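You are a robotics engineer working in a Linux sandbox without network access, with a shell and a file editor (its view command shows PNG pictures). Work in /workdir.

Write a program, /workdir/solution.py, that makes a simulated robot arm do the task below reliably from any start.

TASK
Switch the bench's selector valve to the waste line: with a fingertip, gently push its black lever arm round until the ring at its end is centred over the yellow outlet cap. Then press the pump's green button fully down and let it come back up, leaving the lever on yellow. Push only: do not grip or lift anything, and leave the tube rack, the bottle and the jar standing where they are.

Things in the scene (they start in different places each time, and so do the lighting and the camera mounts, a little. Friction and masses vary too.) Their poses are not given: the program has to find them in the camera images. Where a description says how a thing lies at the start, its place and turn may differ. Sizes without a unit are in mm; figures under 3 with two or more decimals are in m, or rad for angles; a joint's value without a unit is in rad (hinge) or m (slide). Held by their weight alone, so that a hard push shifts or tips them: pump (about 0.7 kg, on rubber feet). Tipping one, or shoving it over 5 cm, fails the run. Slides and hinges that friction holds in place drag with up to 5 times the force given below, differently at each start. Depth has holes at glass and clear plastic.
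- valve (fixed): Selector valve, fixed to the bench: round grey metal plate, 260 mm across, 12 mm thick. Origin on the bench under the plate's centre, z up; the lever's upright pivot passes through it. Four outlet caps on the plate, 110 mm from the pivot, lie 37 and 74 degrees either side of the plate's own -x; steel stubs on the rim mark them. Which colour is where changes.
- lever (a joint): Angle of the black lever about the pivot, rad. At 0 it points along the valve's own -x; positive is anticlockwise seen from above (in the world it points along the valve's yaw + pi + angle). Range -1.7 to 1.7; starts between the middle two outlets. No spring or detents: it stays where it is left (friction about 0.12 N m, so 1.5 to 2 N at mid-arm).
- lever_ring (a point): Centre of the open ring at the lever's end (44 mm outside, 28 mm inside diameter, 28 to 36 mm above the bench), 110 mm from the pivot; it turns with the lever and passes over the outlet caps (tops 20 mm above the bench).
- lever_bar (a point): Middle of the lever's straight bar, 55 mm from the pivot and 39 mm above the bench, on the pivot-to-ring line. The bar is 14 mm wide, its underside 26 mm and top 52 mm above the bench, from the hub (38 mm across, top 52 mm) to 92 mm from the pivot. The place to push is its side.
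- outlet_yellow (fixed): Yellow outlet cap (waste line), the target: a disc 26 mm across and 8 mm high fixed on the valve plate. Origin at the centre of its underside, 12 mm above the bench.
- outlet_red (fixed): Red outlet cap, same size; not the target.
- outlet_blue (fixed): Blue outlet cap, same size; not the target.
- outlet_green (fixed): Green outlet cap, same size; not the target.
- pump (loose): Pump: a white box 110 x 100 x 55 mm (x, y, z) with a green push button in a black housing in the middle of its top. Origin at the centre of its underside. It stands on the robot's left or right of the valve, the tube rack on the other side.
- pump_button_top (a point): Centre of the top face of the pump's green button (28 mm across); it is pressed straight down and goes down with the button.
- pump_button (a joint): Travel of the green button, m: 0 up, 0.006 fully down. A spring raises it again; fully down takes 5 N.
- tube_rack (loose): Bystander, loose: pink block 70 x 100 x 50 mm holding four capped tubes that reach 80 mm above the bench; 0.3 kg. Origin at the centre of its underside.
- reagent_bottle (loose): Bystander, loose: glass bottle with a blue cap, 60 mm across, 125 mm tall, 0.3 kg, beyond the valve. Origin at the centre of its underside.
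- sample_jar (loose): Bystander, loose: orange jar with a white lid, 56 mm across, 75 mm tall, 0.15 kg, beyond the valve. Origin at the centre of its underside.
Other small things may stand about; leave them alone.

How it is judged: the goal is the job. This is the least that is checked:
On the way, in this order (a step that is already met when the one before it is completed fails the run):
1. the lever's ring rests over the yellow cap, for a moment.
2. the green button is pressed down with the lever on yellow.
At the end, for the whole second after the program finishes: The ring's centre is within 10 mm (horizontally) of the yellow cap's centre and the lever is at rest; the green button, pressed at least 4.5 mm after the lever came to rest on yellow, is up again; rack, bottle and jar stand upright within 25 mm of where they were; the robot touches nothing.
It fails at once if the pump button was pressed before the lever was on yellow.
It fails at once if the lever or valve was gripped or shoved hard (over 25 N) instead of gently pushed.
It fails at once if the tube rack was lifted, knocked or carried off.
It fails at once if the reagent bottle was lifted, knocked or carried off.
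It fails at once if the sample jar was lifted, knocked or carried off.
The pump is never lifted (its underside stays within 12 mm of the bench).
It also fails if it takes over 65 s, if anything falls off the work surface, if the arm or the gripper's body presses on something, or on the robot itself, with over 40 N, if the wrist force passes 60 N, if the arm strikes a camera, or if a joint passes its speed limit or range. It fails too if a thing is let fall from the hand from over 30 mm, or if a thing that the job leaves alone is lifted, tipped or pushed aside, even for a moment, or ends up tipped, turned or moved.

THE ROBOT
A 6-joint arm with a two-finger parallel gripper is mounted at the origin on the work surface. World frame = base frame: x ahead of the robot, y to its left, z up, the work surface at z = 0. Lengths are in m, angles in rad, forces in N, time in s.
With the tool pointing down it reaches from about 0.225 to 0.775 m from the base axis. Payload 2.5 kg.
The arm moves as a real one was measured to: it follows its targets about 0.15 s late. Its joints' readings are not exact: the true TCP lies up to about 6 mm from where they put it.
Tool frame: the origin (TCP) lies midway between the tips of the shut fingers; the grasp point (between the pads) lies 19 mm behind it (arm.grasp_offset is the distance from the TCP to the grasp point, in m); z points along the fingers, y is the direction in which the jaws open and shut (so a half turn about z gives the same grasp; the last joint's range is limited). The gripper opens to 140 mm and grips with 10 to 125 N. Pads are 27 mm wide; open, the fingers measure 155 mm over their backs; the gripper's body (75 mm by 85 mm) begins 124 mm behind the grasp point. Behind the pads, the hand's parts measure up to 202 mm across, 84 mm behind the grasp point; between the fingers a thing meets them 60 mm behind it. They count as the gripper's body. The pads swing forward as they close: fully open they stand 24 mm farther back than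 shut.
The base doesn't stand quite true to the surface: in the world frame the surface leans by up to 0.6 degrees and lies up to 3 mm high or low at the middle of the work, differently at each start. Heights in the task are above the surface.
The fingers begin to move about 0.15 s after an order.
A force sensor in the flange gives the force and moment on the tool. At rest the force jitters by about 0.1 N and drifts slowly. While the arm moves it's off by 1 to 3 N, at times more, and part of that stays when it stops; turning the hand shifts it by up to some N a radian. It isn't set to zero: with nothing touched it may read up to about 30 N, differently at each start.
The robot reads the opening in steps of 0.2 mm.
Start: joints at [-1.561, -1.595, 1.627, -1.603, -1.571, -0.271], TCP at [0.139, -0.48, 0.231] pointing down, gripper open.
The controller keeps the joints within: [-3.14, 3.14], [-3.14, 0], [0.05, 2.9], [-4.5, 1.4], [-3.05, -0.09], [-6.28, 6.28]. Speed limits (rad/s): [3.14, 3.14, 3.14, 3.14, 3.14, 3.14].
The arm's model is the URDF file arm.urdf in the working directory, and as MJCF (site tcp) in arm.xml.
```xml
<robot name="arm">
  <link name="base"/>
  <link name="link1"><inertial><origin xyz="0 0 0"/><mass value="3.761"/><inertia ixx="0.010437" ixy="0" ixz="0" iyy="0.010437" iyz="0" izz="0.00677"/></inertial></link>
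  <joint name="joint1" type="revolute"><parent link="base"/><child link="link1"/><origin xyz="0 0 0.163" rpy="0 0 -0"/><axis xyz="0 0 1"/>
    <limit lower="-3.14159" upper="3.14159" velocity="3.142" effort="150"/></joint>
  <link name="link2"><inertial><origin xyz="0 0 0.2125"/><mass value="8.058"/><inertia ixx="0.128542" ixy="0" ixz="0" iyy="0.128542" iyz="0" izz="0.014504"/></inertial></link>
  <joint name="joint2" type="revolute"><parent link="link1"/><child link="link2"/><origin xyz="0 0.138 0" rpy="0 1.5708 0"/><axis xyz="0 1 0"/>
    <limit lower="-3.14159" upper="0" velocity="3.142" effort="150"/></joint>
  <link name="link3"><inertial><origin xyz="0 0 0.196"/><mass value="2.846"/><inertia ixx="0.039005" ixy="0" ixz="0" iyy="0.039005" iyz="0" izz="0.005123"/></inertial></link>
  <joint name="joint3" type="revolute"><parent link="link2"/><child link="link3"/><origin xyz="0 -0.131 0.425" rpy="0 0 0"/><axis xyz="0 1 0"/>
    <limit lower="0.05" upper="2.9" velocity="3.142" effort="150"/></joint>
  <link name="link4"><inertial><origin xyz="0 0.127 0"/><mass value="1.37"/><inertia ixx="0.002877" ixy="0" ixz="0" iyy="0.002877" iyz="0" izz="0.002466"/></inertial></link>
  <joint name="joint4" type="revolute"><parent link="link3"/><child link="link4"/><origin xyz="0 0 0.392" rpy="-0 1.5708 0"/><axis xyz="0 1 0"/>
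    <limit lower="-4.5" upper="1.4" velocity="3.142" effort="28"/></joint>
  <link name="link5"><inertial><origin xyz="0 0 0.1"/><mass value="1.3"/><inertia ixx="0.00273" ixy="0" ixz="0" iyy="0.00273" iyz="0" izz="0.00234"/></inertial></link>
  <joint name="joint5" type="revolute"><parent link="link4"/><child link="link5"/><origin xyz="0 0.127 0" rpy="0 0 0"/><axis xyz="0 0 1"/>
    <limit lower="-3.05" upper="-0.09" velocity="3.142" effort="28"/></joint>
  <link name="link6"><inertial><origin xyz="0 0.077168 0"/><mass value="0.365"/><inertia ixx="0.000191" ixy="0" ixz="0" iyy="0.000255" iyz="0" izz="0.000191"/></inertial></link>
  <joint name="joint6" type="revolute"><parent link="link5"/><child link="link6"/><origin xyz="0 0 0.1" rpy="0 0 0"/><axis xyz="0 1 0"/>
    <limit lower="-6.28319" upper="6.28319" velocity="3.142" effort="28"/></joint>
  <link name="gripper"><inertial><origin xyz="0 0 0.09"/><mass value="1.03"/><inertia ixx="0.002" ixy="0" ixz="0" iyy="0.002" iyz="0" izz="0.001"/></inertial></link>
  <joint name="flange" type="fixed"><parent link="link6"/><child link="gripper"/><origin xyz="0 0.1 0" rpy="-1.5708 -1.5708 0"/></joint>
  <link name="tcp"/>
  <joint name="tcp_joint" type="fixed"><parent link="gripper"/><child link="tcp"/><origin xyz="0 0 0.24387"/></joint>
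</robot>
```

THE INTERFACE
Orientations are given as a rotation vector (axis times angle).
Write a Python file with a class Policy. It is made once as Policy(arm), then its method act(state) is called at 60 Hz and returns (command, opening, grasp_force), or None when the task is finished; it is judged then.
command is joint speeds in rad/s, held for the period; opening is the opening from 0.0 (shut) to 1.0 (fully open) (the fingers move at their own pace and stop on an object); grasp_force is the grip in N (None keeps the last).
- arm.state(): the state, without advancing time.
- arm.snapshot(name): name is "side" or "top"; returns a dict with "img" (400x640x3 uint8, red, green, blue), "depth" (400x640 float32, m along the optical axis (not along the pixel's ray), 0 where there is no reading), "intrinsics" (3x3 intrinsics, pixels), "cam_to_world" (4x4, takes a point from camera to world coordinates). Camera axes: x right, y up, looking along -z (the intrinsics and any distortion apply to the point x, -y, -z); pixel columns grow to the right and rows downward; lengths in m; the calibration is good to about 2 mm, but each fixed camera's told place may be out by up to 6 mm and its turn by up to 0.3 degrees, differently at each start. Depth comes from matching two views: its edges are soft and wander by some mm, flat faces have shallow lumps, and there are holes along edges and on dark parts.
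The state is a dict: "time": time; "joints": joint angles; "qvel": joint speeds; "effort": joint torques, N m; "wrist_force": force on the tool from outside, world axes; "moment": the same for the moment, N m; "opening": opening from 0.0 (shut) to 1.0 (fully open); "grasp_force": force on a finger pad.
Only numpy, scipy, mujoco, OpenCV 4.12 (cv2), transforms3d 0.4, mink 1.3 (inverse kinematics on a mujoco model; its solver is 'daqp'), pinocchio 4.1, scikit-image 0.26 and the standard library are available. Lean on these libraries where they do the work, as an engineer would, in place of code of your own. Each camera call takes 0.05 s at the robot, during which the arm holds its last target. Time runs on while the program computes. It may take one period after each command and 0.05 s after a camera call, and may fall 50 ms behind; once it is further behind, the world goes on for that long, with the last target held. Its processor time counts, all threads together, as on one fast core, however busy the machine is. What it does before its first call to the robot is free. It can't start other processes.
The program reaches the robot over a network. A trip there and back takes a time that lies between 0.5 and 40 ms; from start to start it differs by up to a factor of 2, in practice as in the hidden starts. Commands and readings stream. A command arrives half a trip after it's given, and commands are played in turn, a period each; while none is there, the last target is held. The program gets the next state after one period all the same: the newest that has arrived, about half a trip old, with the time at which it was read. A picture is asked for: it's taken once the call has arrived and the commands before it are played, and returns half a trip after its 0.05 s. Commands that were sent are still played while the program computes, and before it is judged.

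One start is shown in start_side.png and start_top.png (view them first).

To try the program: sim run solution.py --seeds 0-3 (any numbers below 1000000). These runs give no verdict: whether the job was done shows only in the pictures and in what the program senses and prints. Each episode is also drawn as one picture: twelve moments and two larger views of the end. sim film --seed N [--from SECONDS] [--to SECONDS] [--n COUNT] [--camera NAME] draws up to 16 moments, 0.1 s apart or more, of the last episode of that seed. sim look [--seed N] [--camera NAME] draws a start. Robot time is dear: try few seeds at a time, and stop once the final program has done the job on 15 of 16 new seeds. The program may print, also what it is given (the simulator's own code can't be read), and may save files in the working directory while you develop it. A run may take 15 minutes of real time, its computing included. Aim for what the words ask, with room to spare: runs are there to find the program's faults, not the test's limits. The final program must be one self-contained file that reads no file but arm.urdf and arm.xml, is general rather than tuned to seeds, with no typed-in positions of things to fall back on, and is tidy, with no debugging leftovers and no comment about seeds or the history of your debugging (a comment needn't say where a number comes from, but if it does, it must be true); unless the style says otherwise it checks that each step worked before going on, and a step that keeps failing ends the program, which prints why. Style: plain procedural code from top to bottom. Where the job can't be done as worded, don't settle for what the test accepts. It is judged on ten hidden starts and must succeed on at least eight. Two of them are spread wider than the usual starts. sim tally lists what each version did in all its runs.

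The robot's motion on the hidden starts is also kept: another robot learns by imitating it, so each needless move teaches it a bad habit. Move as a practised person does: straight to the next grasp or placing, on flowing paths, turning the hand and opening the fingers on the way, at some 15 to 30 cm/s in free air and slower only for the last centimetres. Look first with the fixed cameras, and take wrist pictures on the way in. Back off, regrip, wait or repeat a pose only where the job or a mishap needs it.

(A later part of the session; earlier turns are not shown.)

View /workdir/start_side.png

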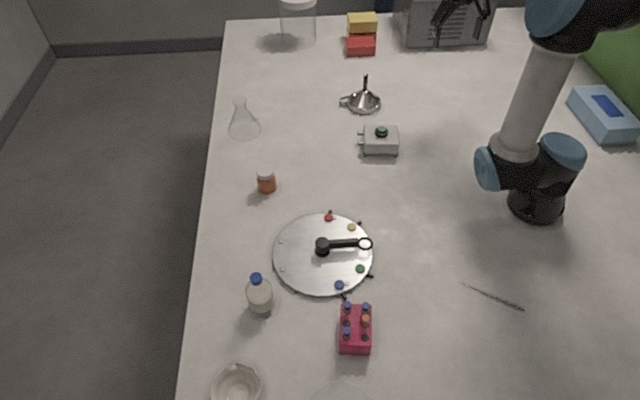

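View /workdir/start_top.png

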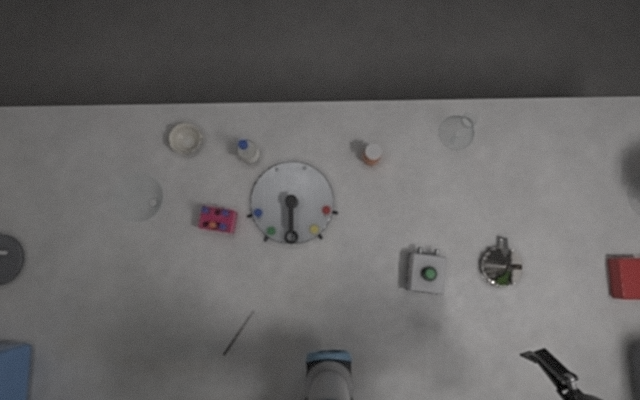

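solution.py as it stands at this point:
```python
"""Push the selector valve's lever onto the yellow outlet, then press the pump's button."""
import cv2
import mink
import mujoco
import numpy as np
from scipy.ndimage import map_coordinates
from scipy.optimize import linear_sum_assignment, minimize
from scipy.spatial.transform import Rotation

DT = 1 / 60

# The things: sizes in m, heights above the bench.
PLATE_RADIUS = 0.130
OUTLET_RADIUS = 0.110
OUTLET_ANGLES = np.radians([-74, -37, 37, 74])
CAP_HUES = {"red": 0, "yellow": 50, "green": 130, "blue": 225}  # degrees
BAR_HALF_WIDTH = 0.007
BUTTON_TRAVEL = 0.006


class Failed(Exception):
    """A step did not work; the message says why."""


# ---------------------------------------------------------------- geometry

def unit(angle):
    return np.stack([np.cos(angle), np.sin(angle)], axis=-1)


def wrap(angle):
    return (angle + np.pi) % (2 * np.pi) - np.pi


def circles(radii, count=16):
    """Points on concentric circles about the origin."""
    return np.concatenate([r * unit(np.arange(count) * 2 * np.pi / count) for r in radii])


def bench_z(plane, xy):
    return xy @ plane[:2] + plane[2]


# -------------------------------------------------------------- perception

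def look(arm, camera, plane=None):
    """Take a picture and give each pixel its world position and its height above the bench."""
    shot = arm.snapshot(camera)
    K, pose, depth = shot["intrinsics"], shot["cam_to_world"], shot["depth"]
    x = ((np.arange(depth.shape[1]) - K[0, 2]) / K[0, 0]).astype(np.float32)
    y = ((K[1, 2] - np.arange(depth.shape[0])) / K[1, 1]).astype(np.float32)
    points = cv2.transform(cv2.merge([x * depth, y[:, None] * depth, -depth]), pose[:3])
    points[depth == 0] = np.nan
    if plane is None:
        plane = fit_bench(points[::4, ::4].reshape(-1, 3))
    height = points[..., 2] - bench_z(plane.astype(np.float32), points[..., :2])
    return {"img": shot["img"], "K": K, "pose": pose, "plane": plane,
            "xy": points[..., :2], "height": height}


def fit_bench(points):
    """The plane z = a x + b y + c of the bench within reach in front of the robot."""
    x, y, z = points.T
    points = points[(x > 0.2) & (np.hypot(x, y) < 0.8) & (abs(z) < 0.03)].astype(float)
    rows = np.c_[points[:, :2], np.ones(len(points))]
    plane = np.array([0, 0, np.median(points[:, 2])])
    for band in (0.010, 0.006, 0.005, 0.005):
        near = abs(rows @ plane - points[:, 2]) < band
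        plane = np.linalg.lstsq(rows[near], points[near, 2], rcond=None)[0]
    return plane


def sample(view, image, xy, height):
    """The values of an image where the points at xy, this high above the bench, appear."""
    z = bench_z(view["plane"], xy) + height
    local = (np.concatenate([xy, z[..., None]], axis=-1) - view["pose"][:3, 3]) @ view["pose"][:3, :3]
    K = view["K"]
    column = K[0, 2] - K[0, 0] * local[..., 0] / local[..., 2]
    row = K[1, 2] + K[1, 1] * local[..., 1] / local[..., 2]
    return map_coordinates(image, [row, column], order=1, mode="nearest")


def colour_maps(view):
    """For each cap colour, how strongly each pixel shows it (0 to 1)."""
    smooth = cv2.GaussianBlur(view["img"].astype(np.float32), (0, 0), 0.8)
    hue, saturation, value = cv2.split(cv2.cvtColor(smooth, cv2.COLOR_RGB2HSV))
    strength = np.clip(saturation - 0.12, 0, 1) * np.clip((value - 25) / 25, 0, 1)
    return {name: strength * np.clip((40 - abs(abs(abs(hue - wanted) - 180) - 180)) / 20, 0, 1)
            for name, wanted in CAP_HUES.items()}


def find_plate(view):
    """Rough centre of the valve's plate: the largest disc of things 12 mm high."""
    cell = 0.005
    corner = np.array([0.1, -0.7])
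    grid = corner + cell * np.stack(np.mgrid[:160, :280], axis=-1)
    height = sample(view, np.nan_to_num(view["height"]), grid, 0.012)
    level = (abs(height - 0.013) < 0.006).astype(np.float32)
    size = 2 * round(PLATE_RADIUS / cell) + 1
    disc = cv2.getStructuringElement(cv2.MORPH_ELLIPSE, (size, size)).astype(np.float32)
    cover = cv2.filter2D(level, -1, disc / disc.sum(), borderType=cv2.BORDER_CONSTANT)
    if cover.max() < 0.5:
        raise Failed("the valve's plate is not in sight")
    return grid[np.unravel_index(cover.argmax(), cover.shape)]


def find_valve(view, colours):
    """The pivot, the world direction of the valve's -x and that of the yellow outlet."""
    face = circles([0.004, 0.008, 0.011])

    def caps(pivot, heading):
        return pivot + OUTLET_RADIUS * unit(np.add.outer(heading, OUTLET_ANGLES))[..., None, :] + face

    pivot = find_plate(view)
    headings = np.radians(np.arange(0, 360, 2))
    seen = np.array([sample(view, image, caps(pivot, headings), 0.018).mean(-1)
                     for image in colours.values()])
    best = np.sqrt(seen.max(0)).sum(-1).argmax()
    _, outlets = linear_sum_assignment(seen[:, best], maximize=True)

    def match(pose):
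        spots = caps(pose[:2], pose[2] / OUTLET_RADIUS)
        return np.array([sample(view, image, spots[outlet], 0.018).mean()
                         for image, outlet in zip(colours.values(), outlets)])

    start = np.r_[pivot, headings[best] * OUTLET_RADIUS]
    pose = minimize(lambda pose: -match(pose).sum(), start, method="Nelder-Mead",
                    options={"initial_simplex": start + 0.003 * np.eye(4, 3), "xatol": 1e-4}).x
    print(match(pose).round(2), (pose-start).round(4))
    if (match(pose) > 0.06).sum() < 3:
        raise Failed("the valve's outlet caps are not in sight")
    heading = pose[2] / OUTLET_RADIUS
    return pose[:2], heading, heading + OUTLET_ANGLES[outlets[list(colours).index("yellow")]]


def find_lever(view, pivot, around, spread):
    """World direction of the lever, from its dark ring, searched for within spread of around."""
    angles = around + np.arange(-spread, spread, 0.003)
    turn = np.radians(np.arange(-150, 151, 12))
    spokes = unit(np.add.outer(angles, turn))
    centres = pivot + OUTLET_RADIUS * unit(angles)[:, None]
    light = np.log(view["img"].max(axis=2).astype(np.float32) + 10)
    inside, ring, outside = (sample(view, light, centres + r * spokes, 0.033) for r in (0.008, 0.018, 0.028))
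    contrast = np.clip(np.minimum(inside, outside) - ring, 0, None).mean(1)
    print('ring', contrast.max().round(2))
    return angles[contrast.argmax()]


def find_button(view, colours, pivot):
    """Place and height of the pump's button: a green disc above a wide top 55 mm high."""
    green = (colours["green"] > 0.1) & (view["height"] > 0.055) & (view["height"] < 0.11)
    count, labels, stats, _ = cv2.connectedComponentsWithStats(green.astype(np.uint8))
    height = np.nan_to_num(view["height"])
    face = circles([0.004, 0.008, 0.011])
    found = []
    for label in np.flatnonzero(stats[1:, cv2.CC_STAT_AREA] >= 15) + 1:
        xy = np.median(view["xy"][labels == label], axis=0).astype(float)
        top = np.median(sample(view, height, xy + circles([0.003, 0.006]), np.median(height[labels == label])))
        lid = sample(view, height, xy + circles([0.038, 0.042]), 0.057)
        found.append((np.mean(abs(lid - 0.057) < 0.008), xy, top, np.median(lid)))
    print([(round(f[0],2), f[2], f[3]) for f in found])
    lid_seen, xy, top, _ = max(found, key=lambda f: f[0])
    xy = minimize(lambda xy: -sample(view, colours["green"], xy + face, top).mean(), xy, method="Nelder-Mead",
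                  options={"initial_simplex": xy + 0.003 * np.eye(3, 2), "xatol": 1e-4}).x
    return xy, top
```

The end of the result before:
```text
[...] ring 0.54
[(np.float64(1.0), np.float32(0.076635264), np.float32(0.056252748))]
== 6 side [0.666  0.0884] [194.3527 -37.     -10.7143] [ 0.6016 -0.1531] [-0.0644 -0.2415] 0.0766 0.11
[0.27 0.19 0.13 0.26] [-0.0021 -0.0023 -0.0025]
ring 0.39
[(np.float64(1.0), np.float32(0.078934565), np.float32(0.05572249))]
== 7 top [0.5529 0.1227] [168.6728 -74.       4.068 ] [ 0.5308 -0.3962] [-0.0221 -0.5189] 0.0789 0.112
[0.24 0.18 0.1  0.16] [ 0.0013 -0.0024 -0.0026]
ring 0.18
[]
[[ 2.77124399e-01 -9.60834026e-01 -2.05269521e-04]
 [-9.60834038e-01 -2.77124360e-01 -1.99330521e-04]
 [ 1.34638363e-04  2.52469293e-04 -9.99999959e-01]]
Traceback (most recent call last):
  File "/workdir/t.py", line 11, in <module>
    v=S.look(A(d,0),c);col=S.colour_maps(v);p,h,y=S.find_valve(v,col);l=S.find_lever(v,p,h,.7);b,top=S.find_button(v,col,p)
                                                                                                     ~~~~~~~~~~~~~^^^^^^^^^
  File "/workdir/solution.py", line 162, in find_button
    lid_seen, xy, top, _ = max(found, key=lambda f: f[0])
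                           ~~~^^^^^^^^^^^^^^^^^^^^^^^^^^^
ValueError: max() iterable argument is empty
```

```bash
cd /workdir; cat > t2.py <<'E'
import pickle,time,numpy as np,solution as S,cv2,io,contextlib
np.set_printoptions(precision=2,suppress=True,linewidth=200)
class A:
    def __init__(s,d,k): s.d=d;s.k=k
    def snapshot(s,n): return s.d[n][s.k]
prof={'top':[],'side':[]}
for i in range(8):
    d=pickle.load(open(f'data/d{i}.pkl','rb'))
    for c in ['top','side']:
      with contextlib.redirect_stdout(io.StringIO()):
        v=S.look(A(d,0),c);col=S.colour_maps(v);p,h,y=S.find_valve(v,col)
        try: b,top=S.find_button(v,col,p)
        except ValueError: b=b+[0,0]
      w=np.median(v['img'][abs(v['height'])<.004],0)
      im=v['img']/w
      out=[]
      for xy,z in [(p+.11*S.unit(h+a),.02) for a in S.OUTLET_ANGLES]+[(b,.077),(p+.05*S.unit(h+3),.012)]:
          rgb=np.array([S.sample(v,im[...,k],xy+S.circles([.003,.006]),z).mean() for k in range(3)],'f4')
          out.append(cv2.cvtColor(rgb[None,None],cv2.COLOR_RGB2HSV)[0,0])
      print(i,c,w,*sorted(out[:4],key=lambda a:(a[0]+20)%360),*out[4:])
      prof[c].append([np.nanmedian(S.sample(v,v['height'],b+S.circles([r]),.07 if r>.014 else .078)) for r in np.arange(0,.04,.003)])
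for c in prof: print(np.mean(prof[c],0)*1000)
E
python t2.py
```

```text
0 top [125. 124. 119.] [357.45   0.5    0.84] [51.15  0.37  1.13] [136.21   0.32   0.71] [227.79   0.48   0.81] [135.76   0.35   0.83] [247.05   0.04   1.04]
0 side [174. 167. 159.] [358.33   0.47   0.87] [52.47  0.29  1.09] [136.42   0.26   0.79] [226.37   0.46   0.87] [136.24   0.3    0.86] [232.51   0.04   1.02]
1 top [132. 131. 130.] [0.86 0.5  0.89] [55.48  0.39  1.13] [131.13   0.33   0.72] [223.7    0.49   0.84] [131.44   0.35   0.74] [165.53   0.04   0.83]
1 side [187. 183. 179.] [359.81   0.47   0.92] [54.45  0.31  1.07] [132.11   0.29   0.76] [224.48   0.47   0.89] [131.59   0.27   0.71] [173.07   0.02   0.86]
2 top [122. 121. 122.] [359.89   0.47   0.75] [46.75  0.4   1.05] [133.74   0.32   0.67] [226.66   0.49   0.71] [130.46   0.33   0.76] [209.92   0.04   0.78]
2 side [182. 176. 170.] [359.7    0.44   0.74] [44.94  0.33  1.06] [131.87   0.3    0.72] [227.42   0.45   0.7 ] [131.8    0.31   0.78] [221.11   0.01   0.67]
3 top [115. 114. 110.] [357.05   0.45   0.86] [43.29  0.39  1.08] [137.01   0.34   0.8 ] [225.98   0.48   0.75] [135.67   0.34   0.92] [221.88   0.06   0.98]
3 side [170. 166. 159.] [358.11   0.46   0.9 ] [42.68  0.3   1.06] [136.31   0.31   0.83] [226.11   0.44   0.72] [135.29   0.34   0.92] [221.23   0.04   0.89]
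4 top [126. 122. 121.] [359.37   0.47   0.72] [48.29  0.38  0.93] [135.04   0.31   0.62] [224.44   0.45   0.6 ] [134.27   0.38   0.82] [234.58   0.03   1.01]
4 side [164. 156. 152.] [359.43   0.38   0.77] [47.36  0.29  0.91] [133.86   0.23   0.7 ] [225.84   0.36   0.67] [134.03   0.27   0.85] [234.2    0.02   0.92]
5 top [125. 126. 123.] [358.38   0.5    0.79] [44.83  0.4   0.98] [136.61   0.35   0.69] [226.21   0.49   0.78] [135.3    0.38   0.69] [215.68   0.06   0.87]
5 side [186. 181. 175.] [358.74   0.43   0.88] [45.22  0.3   0.99] [135.4    0.25   0.74] [226.33   0.47   0.83] [134.7   0.3   0.7] [208.9    0.05   0.85]
6 top [121. 120. 120.] [359.02   0.4    0.81] [49.11  0.36  1.08] [132.26   0.28   0.8 ] [227.16   0.37   0.72] [131.24   0.27   0.79] [208.58   0.03   0.89]
6 side [165. 159. 155.] [359.92   0.46   0.85] [48.79  0.31  1.12] [132.31   0.28   0.84] [225.91   0.44   0.72] [132.32   0.3    0.66] [207.19   0.02   0.85]
7 top [114. 113. 111.] [357.34   0.49   0.87] [48.57  0.37  1.09] [137.67   0.33   0.74] [226.94   0.49   0.82] [135.47   0.37   0.79] [225.95   0.06   1.2 ]
7 side [160. 159. 152.] [357.87   0.4    0.92] [46.68  0.31  1.08] [135.34   0.27   0.8 ] [228.25   0.37   0.87] [131.72   0.18   0.76] [231.82   0.04   1.  ]
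[77.16 77.72 77.26 76.33 74.06 70.21 66.34 62.14 58.08 56.51 55.91 55.33 55.57 55.54]
[76.5  76.17 75.76 74.62 72.21 68.76 66.63 62.76 58.08 56.45 55.28 54.98 55.01 55.12]
```

```bash
cd /workdir; python - <<'E'
s=open('solution.py').read()
s=s.replace('''    smooth = cv2.GaussianBlur(view["img"].astype(np.float32), (0, 0), 0.8)
''','''    white = np.median(view["img"][::4, ::4][abs(view["height"][::4, ::4]) < 0.004], axis=0)
    smooth = cv2.GaussianBlur(view["img"] / white.astype(np.float32), (0, 0), 0.8)
''').replace("np.clip(saturation - 0.12, 0, 1) * np.clip((value - 25) / 25, 0, 1)","np.clip(saturation - 0.07, 0, 1) * np.clip((value - 0.15) / 0.2, 0, 1)")
s=s.replace("    print(match(pose).round(2), (pose-start).round(4))\n","").replace("> 0.06).sum()","> 0.05).sum()")
s=s.replace("    print('ring', contrast.max().round(2))\n","")
i=s.index("def find_button")
s=s[:i]+'''def find_button(view, colours):
    """Place and height of the pump's button (a green disc above a wide lid), or None if hidden."""
    height = np.nan_to_num(view["height"])
    green = (colours["green"] > 0.06) & (height > PUMP_HEIGHT) & (height < 2 * PUMP_HEIGHT)
    _, labels, stats, _ = cv2.connectedComponentsWithStats(green.astype(np.uint8))
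    for label in np.argsort(-stats[1:, cv2.CC_STAT_AREA]) + 1:
        if stats[label, cv2.CC_STAT_AREA] < 12:
            break
        xy = np.median(view["xy"][labels == label], axis=0).astype(float)
        top = np.median(height[labels == label])
        lid = sample(view, height, xy + circles([0.038, 0.042]), PUMP_HEIGHT)
        if np.mean(abs(lid - PUMP_HEIGHT) < 0.008) < 0.6:
            continue
        top = np.median(sample(view, height, xy + circles([0.003, 0.006]), top))
        xy = minimize(lambda xy: -sample(view, colours["green"], xy + DISC, top).mean(), xy, method="Nelder-Mead",
                      options={"initial_simplex": xy + 0.003 * np.eye(3, 2), "xatol": 1e-4}).x
        return np.r_[xy, top]
    return None


def survey(arm):
    """Find the valve, its lever and the button in both cameras, and average their errors down."""
    views = [look(arm, camera) for camera in ("top", "side")]
    for view in views:
        colours = colour_maps(view)
        view["pivot"], heading, view["yellow"] = find_valve(view, colours)
        view["lever"] = find_lever(view, heading, OUTLET_ANGLES[2])
        view["button"] = find_button(view, colours)
    top, side = views
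    if abs(wrap(top["yellow"] - side["yellow"])) > 0.1 or abs(wrap(top["lever"] - side["lever"])) > 0.1:
        raise Failed("the cameras disagree about the valve")
    pivot = (top["pivot"] + side["pivot"]) / 2
    buttons = [view["button"] + np.r_[pivot - view["pivot"], 0] for view in views if view["button"] is not None]
    if not buttons:
        raise Failed("the pump's button is not in sight")
    return {"side": side, "plane": (top["plane"] + side["plane"]) / 2, "pivot": pivot,
            "lever": side["lever"], "yellow": side["yellow"], "button": np.mean(buttons, axis=0)}


def lever_now(arm, scene, expected):
    """The lever's direction in a new picture from the side camera."""
    view = look(arm, "side", scene["side"]["plane"])
    view["pivot"] = scene["side"]["pivot"]
    return find_lever(view, expected, 0.35)


# ------------------------------------------------------------------ motion
# A pose is (x, y, z, yaw) of the shut fingers' tip, pointing down. Motions are generators that
# yield one command a period.

def step(robot, pose):
    """Move the arm's target to a pose in one period."""
    turn = mink.SO3.from_z_radians(pose[3]) @ mink.SO3.from_x_radians(np.pi)
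    robot["task"].set_target(mink.SE3.from_rotation_and_translation(turn, pose[:3]))
    speeds = mink.solve_ik(robot["target"], [robot["task"]], DT, "daqp", damping=1e-6, limits=robot["limits"])
    robot["target"].integrate_inplace(speeds, DT)
    robot["pose"] = np.array(pose)
    robot["state"] = yield speeds, 0.0, GRIP
    robot["force"] += 0.4 * (robot["state"]["wrist_force"] - robot["force"])


def hold(robot, seconds):
    for _ in range(round(seconds / DT)):
        yield from step(robot, robot["pose"])


def tip_pose(robot):
    """The pose that the joints' readings give."""
    robot["measured"].update(robot["state"]["joints"])
    tip = robot["measured"].get_transform_frame_to_world("tcp", "site")
    x_axis = tip.rotation().as_matrix()[:, 0]
    return np.r_[tip.translation(), np.arctan2(x_axis[1], x_axis[0])]


def timed(path, speed, start_speed=0.0, end_speed=0.0):
    """Poses a period apart along a path, within a speed (one, or one a point) and the acceleration limit."""
    lengths = np.linalg.norm(np.diff(path[:, :3], axis=0), axis=1) + 1e-9
    speeds = np.full(len(path), speed)
    speeds[0], speeds[-1] = start_speed, end_speed
    for i in range(1, len(path)):
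        speeds[i] = min(speeds[i], np.sqrt(speeds[i - 1] ** 2 + 2 * ACCELERATION * lengths[i - 1]))
    for i in range(len(path) - 2, -1, -1):
        speeds[i] = min(speeds[i], np.sqrt(speeds[i + 1] ** 2 + 2 * ACCELERATION * lengths[i]))
    times = np.r_[0, np.cumsum(2 * lengths / (speeds[:-1] + speeds[1:]))]
    ticks = np.linspace(0, times[-1], int(np.ceil(times[-1] / DT)) + 1)[1:]
    return np.column_stack([np.interp(ticks, times, column) for column in path.T])


def fly(robot, via, goal, end_speed=0.0):
    """Sweep through free air on the Bezier curve that the via points shape, slowing for the last centimetres."""
    start = robot["pose"]
    t = np.linspace(0, 1, 300)
    curve = BPoly(np.array([start[:3], *via, goal[:3]])[:, None], [0, 1])
    points, tangent, bend = curve(t), curve(t, 1), curve(t, 2)
    along = np.r_[0, np.cumsum(np.linalg.norm(np.diff(points, axis=0), axis=1))]
    share = np.clip(along / (0.9 * along[-1]), 0, 1)
    yaw = start[3] + (goal[3] - start[3]) * share ** 2 * (3 - 2 * share)
    radius = np.linalg.norm(tangent, axis=1) ** 3 / (np.linalg.norm(np.cross(tangent, bend), axis=1) + 1e-12)
    speed = np.clip(np.minimum(np.sqrt(2 * ACCELERATION * radius), 0.04 + 3 * (along[-1] - along)), 0.03, FLY_SPEED)
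    for pose in timed(np.c_[points, yaw], speed, end_speed=end_speed):
        yield from step(robot, pose)


# ----------------------------------------------------------------- the job

def beside_lever(scene, angle, sense, gap=0.0):
    """The pose with a finger's back against the bar (or a gap short of it), to turn it in this sense."""
    xy = (scene["pivot"] + PUSH_RADIUS * unit(angle)
          - sense * (BAR_HALF_WIDTH + FINGER_THICKNESS + gap) * unit(angle + np.pi / 2))
    return np.r_[xy, bench_z(scene["plane"], xy) + PUSH_HEIGHT, wrap(angle + np.pi)]


def push(robot, scene, start, end, sense, speed, start_speed=0.0, end_speed=0.0):
    """Carry the finger round the pivot from one lever angle to another."""
    path = np.array([beside_lever(scene, angle, sense) for angle in np.linspace(start, end, 60)])
    for pose in timed(path, speed, start_speed, end_speed):
        yield from step(robot, pose)


def job(arm, robot):
    scene = survey(arm)
    lever, yellow = scene["lever"], scene["yellow"]
    sense = np.sign(yellow - lever)
    start = lever - sense * 0.22
    goal = beside_lever(scene, start, sense)
    above = np.r_[goal[:2], robot["pose"][2]]
    mark('fly')
    yield from fly(robot, [above], goal)
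    mark('push')
    near = yellow - sense * 0.17
    yield from push(robot, scene, start, near, sense, 0.05)
    yield from hold(robot, 0.3)
    seen = lever_now(arm, scene, near)
    end = near + yellow - seen
    print('near', np.degrees(seen-near))
    mark('push2')
    yield from push(robot, scene, near, end, sense, 0.03)
    yield from hold(robot, 0.3)
    seen = lever_now(arm, scene, yellow)
    print('end', np.degrees(seen-yellow))
    mark('fly2')
    button = np.r_[scene["button"][:2], scene["button"][2] + bench_z(scene["plane"], scene["button"][:2])]
    print('button', button)
    off = beside_lever(scene, end, sense, 0.02)[:3]
    yield from fly(robot, [off + [0, 0, 0.02], off + [0, 0, 0.2], button + [0, 0, 0.15]], np.r_[button + [0, 0, 0.012], robot["pose"][3]], 0.01)
    mark('press')
    zero=robot["force"].copy()
    while robot["force"][2]-zero[2] < 8 and robot["pose"][2] > button[2]-0.02:
        yield from step(robot, robot["pose"] - [0,0,0.008*DT,0])
    mark('hold')
    yield from hold(robot, 0.3)
    mark('up')
    for pose in timed(np.linspace(robot["pose"], robot["pose"]+[0,0,0.06,0], 50), 0.15):
        yield from step(robot, pose)
    yield from hold(robot, 0.2)
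    arm.snapshot('side');arm.snapshot('top')


class Policy:
    def __init__(self, arm):
        model = mujoco.MjModel.from_xml_path("arm.xml")
        speed_limits = {model.joint(i).name: JOINT_SPEED for i in range(model.njnt)}
        self.robot = {"target": mink.Configuration(model), "measured": mink.Configuration(model),
                      "task": mink.FrameTask("tcp", "site", position_cost=1.0, orientation_cost=0.3),
                      "limits": [mink.ConfigurationLimit(model), mink.VelocityLimit(model, speed_limits)]}
        self.job = job(arm, self.robot)
        self.started = False

    def act(self, state):
        try:
            if self.started:
                return self.job.send(state)
            self.started = True
            self.robot["target"].update(state["joints"])
            self.robot.update(state=state, force=np.array(state["wrist_force"]))
            self.robot["pose"] = tip_pose(self.robot)
            return next(self.job)
        except Failed as reason:
            print("Stopped:", reason)
        except StopIteration:
            pass
        return None
'''
s=s.replace("def find_lever(view, pivot, around","def find_lever(view, around").replace("centres = pivot +","centres = view[\"pivot\"] +")
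s=s.replace("    face = circles([0.004, 0.008, 0.011])\n\n    def caps","\n    def caps").replace("None, :] + face","None, :] + DISC")
s=s.replace("def bench_z(","DISC = circles([0.004, 0.008, 0.011])  # covers a cap or the button\n\n\ndef bench_z(")
s=s.replace("from scipy.spatial.transform import Rotation\n","").replace("from scipy.ndimage","from scipy.interpolate import BPoly\nfrom scipy.ndimage")
s=s.replace("BUTTON_TRAVEL = 0.006\n","""PUMP_HEIGHT = 0.055
BUTTON_TRAVEL = 0.006

# The hand and its pace.
FINGER_THICKNESS = 0.0075
GRIP = 20.0
PUSH_RADIUS = 0.065
PUSH_HEIGHT = 0.032
FLY_SPEED = 0.28
ACCELERATION = 0.5
JOINT_SPEED = 2.0
""")
open('solution.py','w').write(s)
E
cat > tail.txt <<'E'

# ---- dev logging
import pickle, time as _t
LOG={'rows':[],'shots':[],'marks':[]}
def mark(n): LOG['marks'].append((n,len(LOG['rows'])))
_P=Policy
class _Arm:
    def __init__(s,a,p): s.a=a; s.p=p
    def state(s): return s.a.state()
    def snapshot(s,n):
        r=s.a.snapshot(n); LOG['shots'].append((n,len(LOG['rows']),r)); return r
class Policy(_P):
    def __init__(s,arm): super().__init__(_Arm(arm,s))
    def act(s,st):
        r=super().act(st)
        LOG['rows'].append(np.r_[st['time'],s.robot['pose'],st['joints'],st['wrist_force'],st['opening'],s.robot['target'].q])
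        if r is None:
            n='data/r%d.pkl'%(_t.time()*1000%1e9); pickle.dump(LOG,open(n,'wb')); print(n)
        return r
E
cat solution.py tail.txt > dev.py; sim run dev.py --seeds 0-1
```

```text
seed 0: ran (12.7 s, 0.11 s of it while the program computed)
  peaks (forces smoothed over 0.04 s; joint_speed as a share of its limit): {'wrist_N': 18.49, 'joint_speed': 0.27}
  printed:
    near -3.5523383298110947
    end -0.9740282517223685
    button [0.55847161 0.35516665 0.08111789]
    data/r217200399.pkl
seed 1: ran (13.44 s, 0.12 s of it while the program computed)
  peaks (forces smoothed over 0.04 s; joint_speed as a share of its limit): {'wrist_N': 17.82, 'joint_speed': 0.27}
  printed:
    near -0.2864788975653801
    end 0.40107045659158297
    button [ 0.643158   -0.19868199  0.07408189]
    data/r217202115.pkl
seed 0 drawn, picture: /workdir/pics/film_10_0.png
seed 1 drawn, picture: /workdir/pics/film_10_1.png
2 run
```

View /workdir/pics/film_10_0.png

```bash
cd /workdir; cat > an.py <<'E'
import pickle,sys,numpy as np,mujoco,cv2
np.set_printoptions(precision=1,suppress=True,linewidth=200)
m=mujoco.MjModel.from_xml_path('arm.xml');d=mujoco.MjData(m)
def fk(q): d.qpos[:]=q;mujoco.mj_kinematics(m,d);return d.site_xpos[0].copy()
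L=pickle.load(open(sys.argv[1],'rb'));R=np.array(L['rows']);mk=dict((i,n) for n,i in L['marks']);M=dict(L['marks'])
for i,r in enumerate(R):
    if i in mk: print('--',mk[i])
    if i%(4 if M['press']-10<i<M['up']+30 else 12)==0: print(f'{r[0]:.2f}',r[1:4]*1e3,(fk(r[5:11])-r[1:4])*1e3,'z %.2f'%(fk(r[5:11])[2]*1e3),r[11:14]-R[0,11:14],round(r[14],2))
E
python an.py data/r217200399.pkl; python an.py data/r217202115.pkl | sed -n '/-- press/,$p'
cat > sh.py <<'E'
import pickle,sys,numpy as np,cv2,solution as S
class A:
    def __init__(s,r): s.r=r
    def snapshot(s,n): return s.r
rows=[]
for f in sys.argv[1:]:
    L=pickle.load(open(f,'rb'));sh=[s[2] for s in L['shots'] if s[0]=='side']
    v=S.look(A(sh[0]),'side');col=S.colour_maps(v);p,h,y=S.find_valve(v,col);b=S.find_button(v,col)
    def crop(s,c):
        vv,uu=np.mgrid[:400,:640].astype('f4');u,w=[int(S.sample(v,a,c[None,:2],.04)[0]) for a in (uu,vv)]
        return cv2.resize(cv2.getRectSubPix(s['img'],(130,110),(u,w)),None,fx=3,fy=3,interpolation=cv2.INTER_CUBIC)[...,::-1]
    rows.append(np.hstack([crop(sh[0],p),crop(sh[1],p),crop(sh[2],p),crop(sh[-1],b if b is not None else p)]))
cv2.imwrite('z.png',np.vstack(rows))
E
python sh.py data/r217200399.pkl data/r217202115.pkl
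```

View /workdir/z.png

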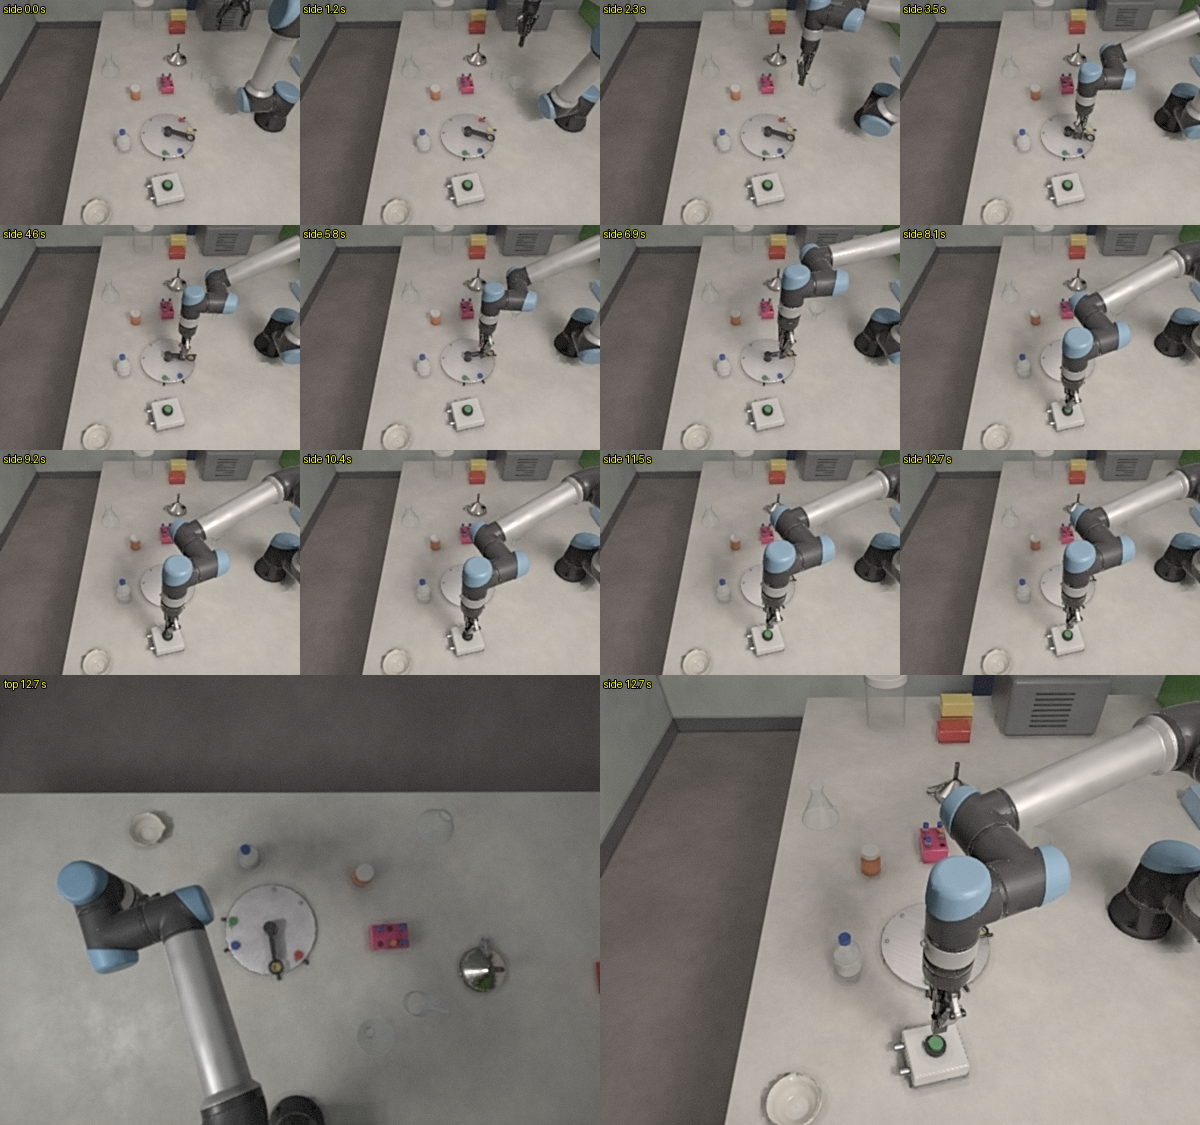

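```text
-- fly
0.00 [ 138.8 -479.9  231.2] [-0.3 -0.5  0. ] z 231.19 [0. 0. 0.] 1.0
0.41 [ 144.4 -470.2  231.2] [-4.5 -7.9 -0. ] z 231.16 [-1.1 -1.2 -0.1] 0.93
0.61 [ 160.  -442.9  231. ] [-12.1 -21.1   0.1] z 231.06 [-1.4 -1.  -0.1] 0.57
0.81 [ 185.2 -399.   230.2] [-19.1 -33.8   0.6] z 230.87 [-2.4 -1.6 -0.5] 0.22
1.01 [ 212.9 -350.5  228.6] [-20.8 -37.2   1.4] z 230.04 [-0.   0.3 -0.9] 0.0
1.21 [ 240.7 -302.1  226.1] [-20.8 -37.4   2.1] z 228.24 [ 0.   1.2 -0.8] 0.0
1.41 [ 268.4 -253.7  222.5] [-20.7 -37.5   2.9] z 225.41 [-2.3  1.5 -1. ] 0.0
1.61 [ 296.  -205.4  217.6] [-20.6 -37.5   3.9] z 221.47 [-2.4  1.6  0.7] 0.0
1.81 [ 323.6 -157.3  211.1] [-20.6 -37.4   5.1] z 216.19 [-3.7  0.6 -1.2] 0.0
2.01 [ 351.  -109.3  202.7] [-20.5 -37.4   6.6] z 209.29 [-3.5 -1.1  0.1] 0.0
2.21 [378.2 -61.8 191.7] [-20.4 -37.1   8.6] z 200.31 [-7.5 -0.6  0. ] 0.0
2.41 [405.  -15.  177.3] [-20.1 -36.6  11.3] z 188.61 [-4.3 -0.8 -0.5] 0.0
2.61 [431.   30.5 157.8] [-19.4 -35.6  15.3] z 173.13 [-5.8 -1.5 -0.4] 0.0
2.81 [455.2  72.8 130.7] [-18.  -33.   21.3] z 152.08 [-5.7 -1.1 -0.7] 0.0
3.01 [473.9 105.3  94.3] [-13.4 -24.9  28.1] z 122.38 [-8.3 -2.7  0.5] 0.0
3.21 [481.4 118.5  63.2] [ -5.6 -10.4  23.4] z 86.69 [-6.3 -1.4 -0.3] 0.0
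3.41 [483.2 121.6  44.3] [-1.5 -2.7 14.5] z 58.81 [-7.3 -0.8 -0.1] 0.0
3.61 [483.4 122.   34.8] [-0.3 -0.4  7.2] z 41.94 [-6.3 -0.8 -2. ] 0.0
-- push
3.81 [479.4 117.9  34.2] [3.4 3.5 0.8] z 34.94 [-5.5 -1.1 -0.6] 0.0
4.01 [473.4 110.1  34.1] [4.5 5.9 0.1] z 34.19 [-6.6  0.1 -0.5] 0.0
4.21 [468.6 101.4  34.1] [3.7 6.7 0.1] z 34.13 [-2.   5.3 -2.3] -0.0
4.41 [465.1  92.1  34. ] [2.7 8.2 0. ] z 34.04 [-9.9  6.9  0. ] -0.0
4.61 [464.1  88.2  34. ] [ 0.3  3.6 -0. ] z 33.94 [-14.6   5.2   5. ] -0.0
4.81 [464.1  88.2  34. ] [-0.4  1.3 -0.1] z 33.92 [-15.3   4.    5.1] -0.0
-- push2
5.06 [463.3  84.2  34. ] [ 0.1  4.4 -0.1] z 33.89 [-14.7   3.9   4.9] -0.0
5.26 [462.6  78.3  33.9] [-0.2  5.5 -0.2] z 33.75 [-16.3   2.6   5.1] -0.0
5.46 [462.4  73.   33.9] [-0.8  5.  -0.3] z 33.58 [-18.9   2.    4.4] -0.0
5.66 [462.4  72.8  33.9] [-1.   1.4 -0.4] z 33.49 [-18.5   1.1   4.1] -0.0
-- fly2
5.91 [462.2  73.9  35.2] [-0.8 -0.1 -1.7] z 33.49 [-18.2   1.    3.4] -0.0
6.11 [461.2  81.1  51.9] [  0.4  -5.4 -13.4] z 38.50 [-10.2  -6.   -1.2] -0.0
6.31 [463.5  95.8  87. ] [ -1.9 -11.6 -27.2] z 59.79 [-11.8  -7.5  -1.3] -0.0
6.51 [472.7 126.  131. ] [ -6.8 -23.4 -33.2] z 97.78 [-13.2  -7.7  -1.5] -0.0
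6.71 [487.7 168.  164.2] [-10.8 -32.6 -25.2] z 138.98 [-8.6 -6.9  1.3] -0.0
6.91 [506.1 217.4 182.1] [-13.4 -38.3 -13.4] z 168.75 [-11.9  -5.9   1.1] -0.0
7.11 [525.8 269.5 182.9] [-14.4 -40.3  -0. ] z 182.90 [-10.9  -5.8   1.2] -0.0
7.31 [544.2 317.9 163.9] [-13.4 -37.3  15.4] z 179.30 [-10.   -6.    0.7] -0.0
7.51 [554.8 345.5 133.2] [ -7.5 -20.9  23.2] z 156.39 [-10.5  -4.9  -0.3] -0.0
7.71 [557.9 353.6 110. ] [-2.5 -6.6 17.4] z 127.43 [-10.5  -4.8  -0.7] -0.0
7.91 [558.4 355.1  96.5] [-0.6 -1.4 10.4] z 106.81 [-10.   -4.8   0.5] -0.0
7.97 [558.5 355.2  94. ] [-0.3 -0.7  8. ] z 101.99 [-10.9  -6.7  -0.1] -0.0
-- press
8.04 [558.5 355.2  92.9] [-0.2 -0.3  5.2] z 98.09 [-9.9 -5.6 -0.4] -0.0
8.11 [558.5 355.2  92.3] [-0.1 -0.2  3.1] z 95.39 [-10.   -6.1   0.1] -0.0
8.18 [558.5 355.2  91.8] [-0.1 -0.1  1.9] z 93.72 [-10.5  -6.    0.1] -0.0
8.24 [558.5 355.2  91.3] [-0.  -0.   1.5] z 92.75 [-10.6  -6.6   0.7] -0.0
8.31 [558.5 355.2  90.7] [-0.  -0.   1.3] z 92.05 [-10.9  -6.6   0.8] -0.0
8.38 [558.5 355.2  90.2] [-0.  -0.   1.3] z 91.46 [-10.6  -7.    0.3] -0.0
8.44 [558.5 355.2  89.7] [-0.   0.   1.3] z 90.90 [-11.   -6.5   0.6] -0.0
8.51 [558.5 355.2  89.1] [ 0.  -0.   1.2] z 90.36 [-10.1  -5.7   0.3] -0.0
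8.57 [558.5 355.2  88.6] [-0.   0.   1.2] z 89.81 [-10.3  -6.3   0.1] -0.0
8.64 [558.5 355.2  88.1] [ 0.  -0.   1.2] z 89.29 [-10.6  -6.8   0.2] -0.0
8.71 [558.5 355.2  87.5] [-0.   0.   1.2] z 88.75 [-10.4  -6.6   0.5] -0.0
8.78 [558.5 355.2  87. ] [ 0.  -0.   1.2] z 88.22 [-9.4 -6.3  0. ] -0.0
8.84 [558.5 355.2  86.5] [-0.   0.   1.2] z 87.68 [-10.4  -6.    0.2] -0.0
8.91 [558.5 355.2  85.9] [-0.   0.   1.2] z 87.15 [-10.3  -6.4   0.3] -0.0
8.97 [558.5 355.2  85.4] [ 0.  -0.   1.2] z 86.62 [-10.4  -7.1   0.6] -0.0
9.04 [558.5 355.2  84.9] [ 0.  -0.   1.2] z 86.09 [-10.9  -6.8   0.4] -0.0
9.11 [558.5 355.2  84.3] [ 0.  -0.   1.2] z 85.55 [-11.   -6.9   0. ] -0.0
9.18 [558.5 355.2  83.8] [0.  0.  1.2] z 85.02 [-10.5  -6.4   0.5] -0.0
9.24 [558.5 355.2  83.3] [0.  0.  1.3] z 84.52 [-11.1  -6.6   2. ] 0.0
9.31 [558.5 355.2  82.7] [0.  0.  1.3] z 84.06 [-11.   -7.1   2.3] 0.0
9.38 [558.5 355.2  82.2] [0.  0.  1.4] z 83.57 [-10.5  -6.4   2.4] 0.0
9.44 [558.5 355.2  81.7] [0.  0.  1.4] z 83.05 [-11.5  -6.4   2.9] 0.0
9.51 [558.5 355.2  81.1] [0.  0.  1.4] z 82.56 [-10.9  -6.7   2.2] 0.0
9.57 [558.5 355.2  80.6] [0.1 0.  1.5] z 82.05 [-11.3  -6.9   2.8] 0.0
9.64 [558.5 355.2  80.1] [0.1 0.  1.5] z 81.54 [-11.   -7.5   3.5] 0.0
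9.71 [558.5 355.2  79.5] [0.1 0.  1.5] z 81.03 [-11.7  -7.5   3.3] 0.0
9.78 [558.5 355.2  79. ] [0.1 0.  1.5] z 80.52 [-11.8  -7.6   3.9] 0.0
9.84 [558.5 355.2  78.5] [0.1 0.1 1.6] z 80.02 [-11.5  -7.3   4.8] 0.0
9.91 [558.5 355.2  77.9] [0.1 0.1 1.6] z 79.50 [-12.   -7.3   5.1] 0.0
9.97 [558.5 355.2  77.4] [0.1 0.1 1.6] z 78.99 [-12.6  -7.6   5.4] 0.0
10.04 [558.5 355.2  76.9] [0.1 0.1 1.6] z 78.49 [-13.   -7.2   7.3] 0.0
-- hold
10.11 [558.5 355.2  76.7] [0.2 0.1 1.6] z 78.29 [-15.3  -8.1  13.3] 0.0
10.18 [558.5 355.2  76.7] [0.2 0.1 1.5] z 78.19 [-16.1  -8.8  16.2] 0.0
10.24 [558.5 355.2  76.7] [0.2 0.1 1.4] z 78.16 [-16.7  -9.1  17.3] 0.0
10.31 [558.5 355.2  76.7] [0.2 0.1 1.4] z 78.15 [-16.9  -9.5  17.2] 0.0
-- up
10.38 [558.5 355.2  77. ] [0.2 0.1 1.1] z 78.14 [-16.9  -9.3  17.7] 0.0
10.44 [558.5 355.2  78.4] [ 0.2  0.1 -0.2] z 78.18 [-16.7  -8.9  16.7] 0.0
10.51 [558.5 355.2  82.1] [ 0.1  0.1 -3.7] z 78.41 [-14.3  -8.    9.6] 0.0
10.57 [558.5 355.2  87.9] [ 0.   0.  -8.5] z 79.38 [-11.5  -6.9   4.1] 0.0
10.64 [558.5 355.2  95.9] [ -0.    0.  -13.5] z 82.38 [-10.   -8.2   1.5] 0.0
10.71 [558.5 355.2 105.5] [ -0.1  -0.  -18.1] z 87.38 [-10.2  -7.1  -0.2] 0.0
10.78 [558.5 355.2 115.2] [ -0.1  -0.  -20.8] z 94.47 [-11.5  -7.2  -0.4] 0.0
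10.84 [558.5 355.2 123.7] [ -0.   -0.  -20.6] z 103.11 [-10.6  -6.8  -1.7] 0.0
10.91 [558.5 355.2 130.1] [  0.1   0.  -17.9] z 112.20 [-8.8 -7.  -1. ] 0.0
11.11 [558.5 355.2 136.7] [ 0.2  0.1 -4.8] z 131.88 [-10.6  -7.3  -0.9] 0.0
-- press
9.06 [ 643.2 -198.7   85.8] [-0.3  0.4  5.2] z 91.02 [ 2.3  1.1 -0.1] -0.0
9.12 [ 643.2 -198.7   85.3] [-0.1  0.2  3. ] z 88.31 [0.6 1.1 0.7] -0.0
9.19 [ 643.2 -198.7   84.7] [-0.1  0.1  1.9] z 86.66 [1.6 1.3 1.1] -0.0
9.26 [ 643.2 -198.7   84.2] [-0.1  0.   1.5] z 85.71 [1.3 1.9 0.7] -0.0
9.32 [ 643.2 -198.7   83.7] [-0.   0.   1.3] z 85.02 [0.8 2.1 0.7] -0.0
9.39 [ 643.2 -198.7   83.1] [-0.   0.   1.3] z 84.42 [0.8 1.7 0.2] -0.0
9.46 [ 643.2 -198.7   82.6] [-0.  -0.   1.3] z 83.87 [ 1.3  1.5 -0. ] -0.0
9.53 [ 643.2 -198.7   82.1] [-0.  -0.   1.2] z 83.32 [1.1 1.4 0.5] -0.0
9.59 [ 643.2 -198.7   81.5] [ 0.  -0.   1.2] z 82.79 [1.3 1.9 0.9] -0.0
9.66 [ 643.2 -198.7   81. ] [-0.  -0.   1.2] z 82.24 [1.3 1.2 1.1] -0.0
9.72 [ 643.2 -198.7   80.5] [-0.  -0.   1.2] z 81.71 [1.6 1.5 0.9] -0.0
9.79 [ 643.2 -198.7   79.9] [ 0.  -0.   1.2] z 81.18 [0.7 1.1 1.2] -0.0
9.86 [ 643.2 -198.7   79.4] [0.  0.  1.2] z 80.65 [0.8 1.2 0.6] -0.0
9.93 [ 643.2 -198.7   78.9] [ 0.  -0.   1.2] z 80.11 [0.4 1.4 0.4] -0.0
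9.99 [ 643.2 -198.7   78.3] [ 0.  -0.   1.2] z 79.59 [0.3 1.2 1. ] 0.0
10.06 [ 643.2 -198.7   77.8] [ 0.  -0.   1.3] z 79.15 [0.7 1.7 2.1] 0.0
10.12 [ 643.2 -198.7   77.3] [ 0.  -0.   1.4] z 78.66 [0.5 1.5 2.9] 0.0
10.19 [ 643.2 -198.7   76.7] [ 0.  -0.   1.4] z 78.15 [1.1 2.  3.1] 0.0
10.26 [ 643.2 -198.7   76.2] [ 0.  -0.   1.4] z 77.64 [0.7 1.5 3.1] 0.0
10.32 [ 643.2 -198.7   75.7] [ 0.  -0.   1.4] z 77.13 [0.5 1.4 3.6] 0.0
10.39 [ 643.2 -198.7   75.1] [ 0.  -0.   1.5] z 76.62 [0.2 1.7 3.5] 0.0
10.46 [ 643.2 -198.7   74.6] [ 0.  -0.   1.5] z 76.11 [0.3 2.1 4.3] 0.0
10.53 [ 643.2 -198.7   74.1] [ 0.  -0.   1.5] z 75.60 [-0.1  2.3  4.4] 0.0
10.59 [ 643.2 -198.7   73.5] [ 0.  -0.   1.5] z 75.08 [0.1 2.4 4.3] 0.0
10.66 [ 643.2 -198.7   73. ] [ 0.  -0.   1.6] z 74.58 [-0.3  2.2  4.8] 0.0
10.72 [ 643.2 -198.7   72.5] [ 0.  -0.   1.6] z 74.07 [-0.3  1.9  4.7] 0.0
10.79 [ 643.2 -198.7   71.9] [ 0.  -0.   1.6] z 73.56 [-0.4  2.3  5.6] 0.0
-- hold
10.86 [ 643.2 -198.7   71.8] [ 0.1 -0.   1.5] z 73.32 [-2.6  4.  12.6] 0.0
10.93 [ 643.2 -198.7   71.8] [ 0.2 -0.1  1.4] z 73.22 [-3.9  4.2 15.3] 0.0
10.99 [ 643.2 -198.7   71.8] [ 0.2 -0.1  1.4] z 73.20 [-4.2  4.5 16.1] 0.0
11.06 [ 643.2 -198.7   71.8] [ 0.2 -0.1  1.4] z 73.18 [-4.6  4.7 16.5] 0.0
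-- up
11.12 [ 643.2 -198.7   72.1] [ 0.2 -0.1  1.1] z 73.17 [-4.5  4.8 16.6] 0.0
11.19 [ 643.2 -198.7   73.5] [ 0.2 -0.1 -0.3] z 73.21 [-4.5  4.7 15.8] 0.0
11.26 [ 643.2 -198.7   77.2] [ 0.1 -0.  -3.8] z 73.44 [-2.2  3.1  8.6] 0.0
11.32 [ 643.2 -198.7   83. ] [-0.   0.  -8.6] z 74.43 [0.2 2.6 3.7] 0.0
11.39 [ 643.2 -198.7   91. ] [ -0.    0.  -13.5] z 77.46 [1.5 1.3 1.1] 0.0
11.46 [ 643.2 -198.7  100.6] [ -0.1   0.  -18.1] z 82.46 [ 1.6  1.1 -1.1] 0.0
11.53 [ 643.2 -198.7  110.3] [ -0.1   0.  -20.8] z 89.55 [ 1.6  0.1 -1.8] 0.0
11.59 [ 643.2 -198.7  118.8] [ -0.    0.  -20.6] z 98.20 [-0.2  1.6 -0.6] 0.0
11.72 [ 643.2 -198.7  129.4] [  0.2  -0.1 -13.9] z 115.57 [1.1 0.4 0.1] 0.0
11.93 [ 643.2 -198.7  131.8] [ 0.2 -0.1 -2.1] z 129.73 [1.8 1.1 0.3] 0.0
```

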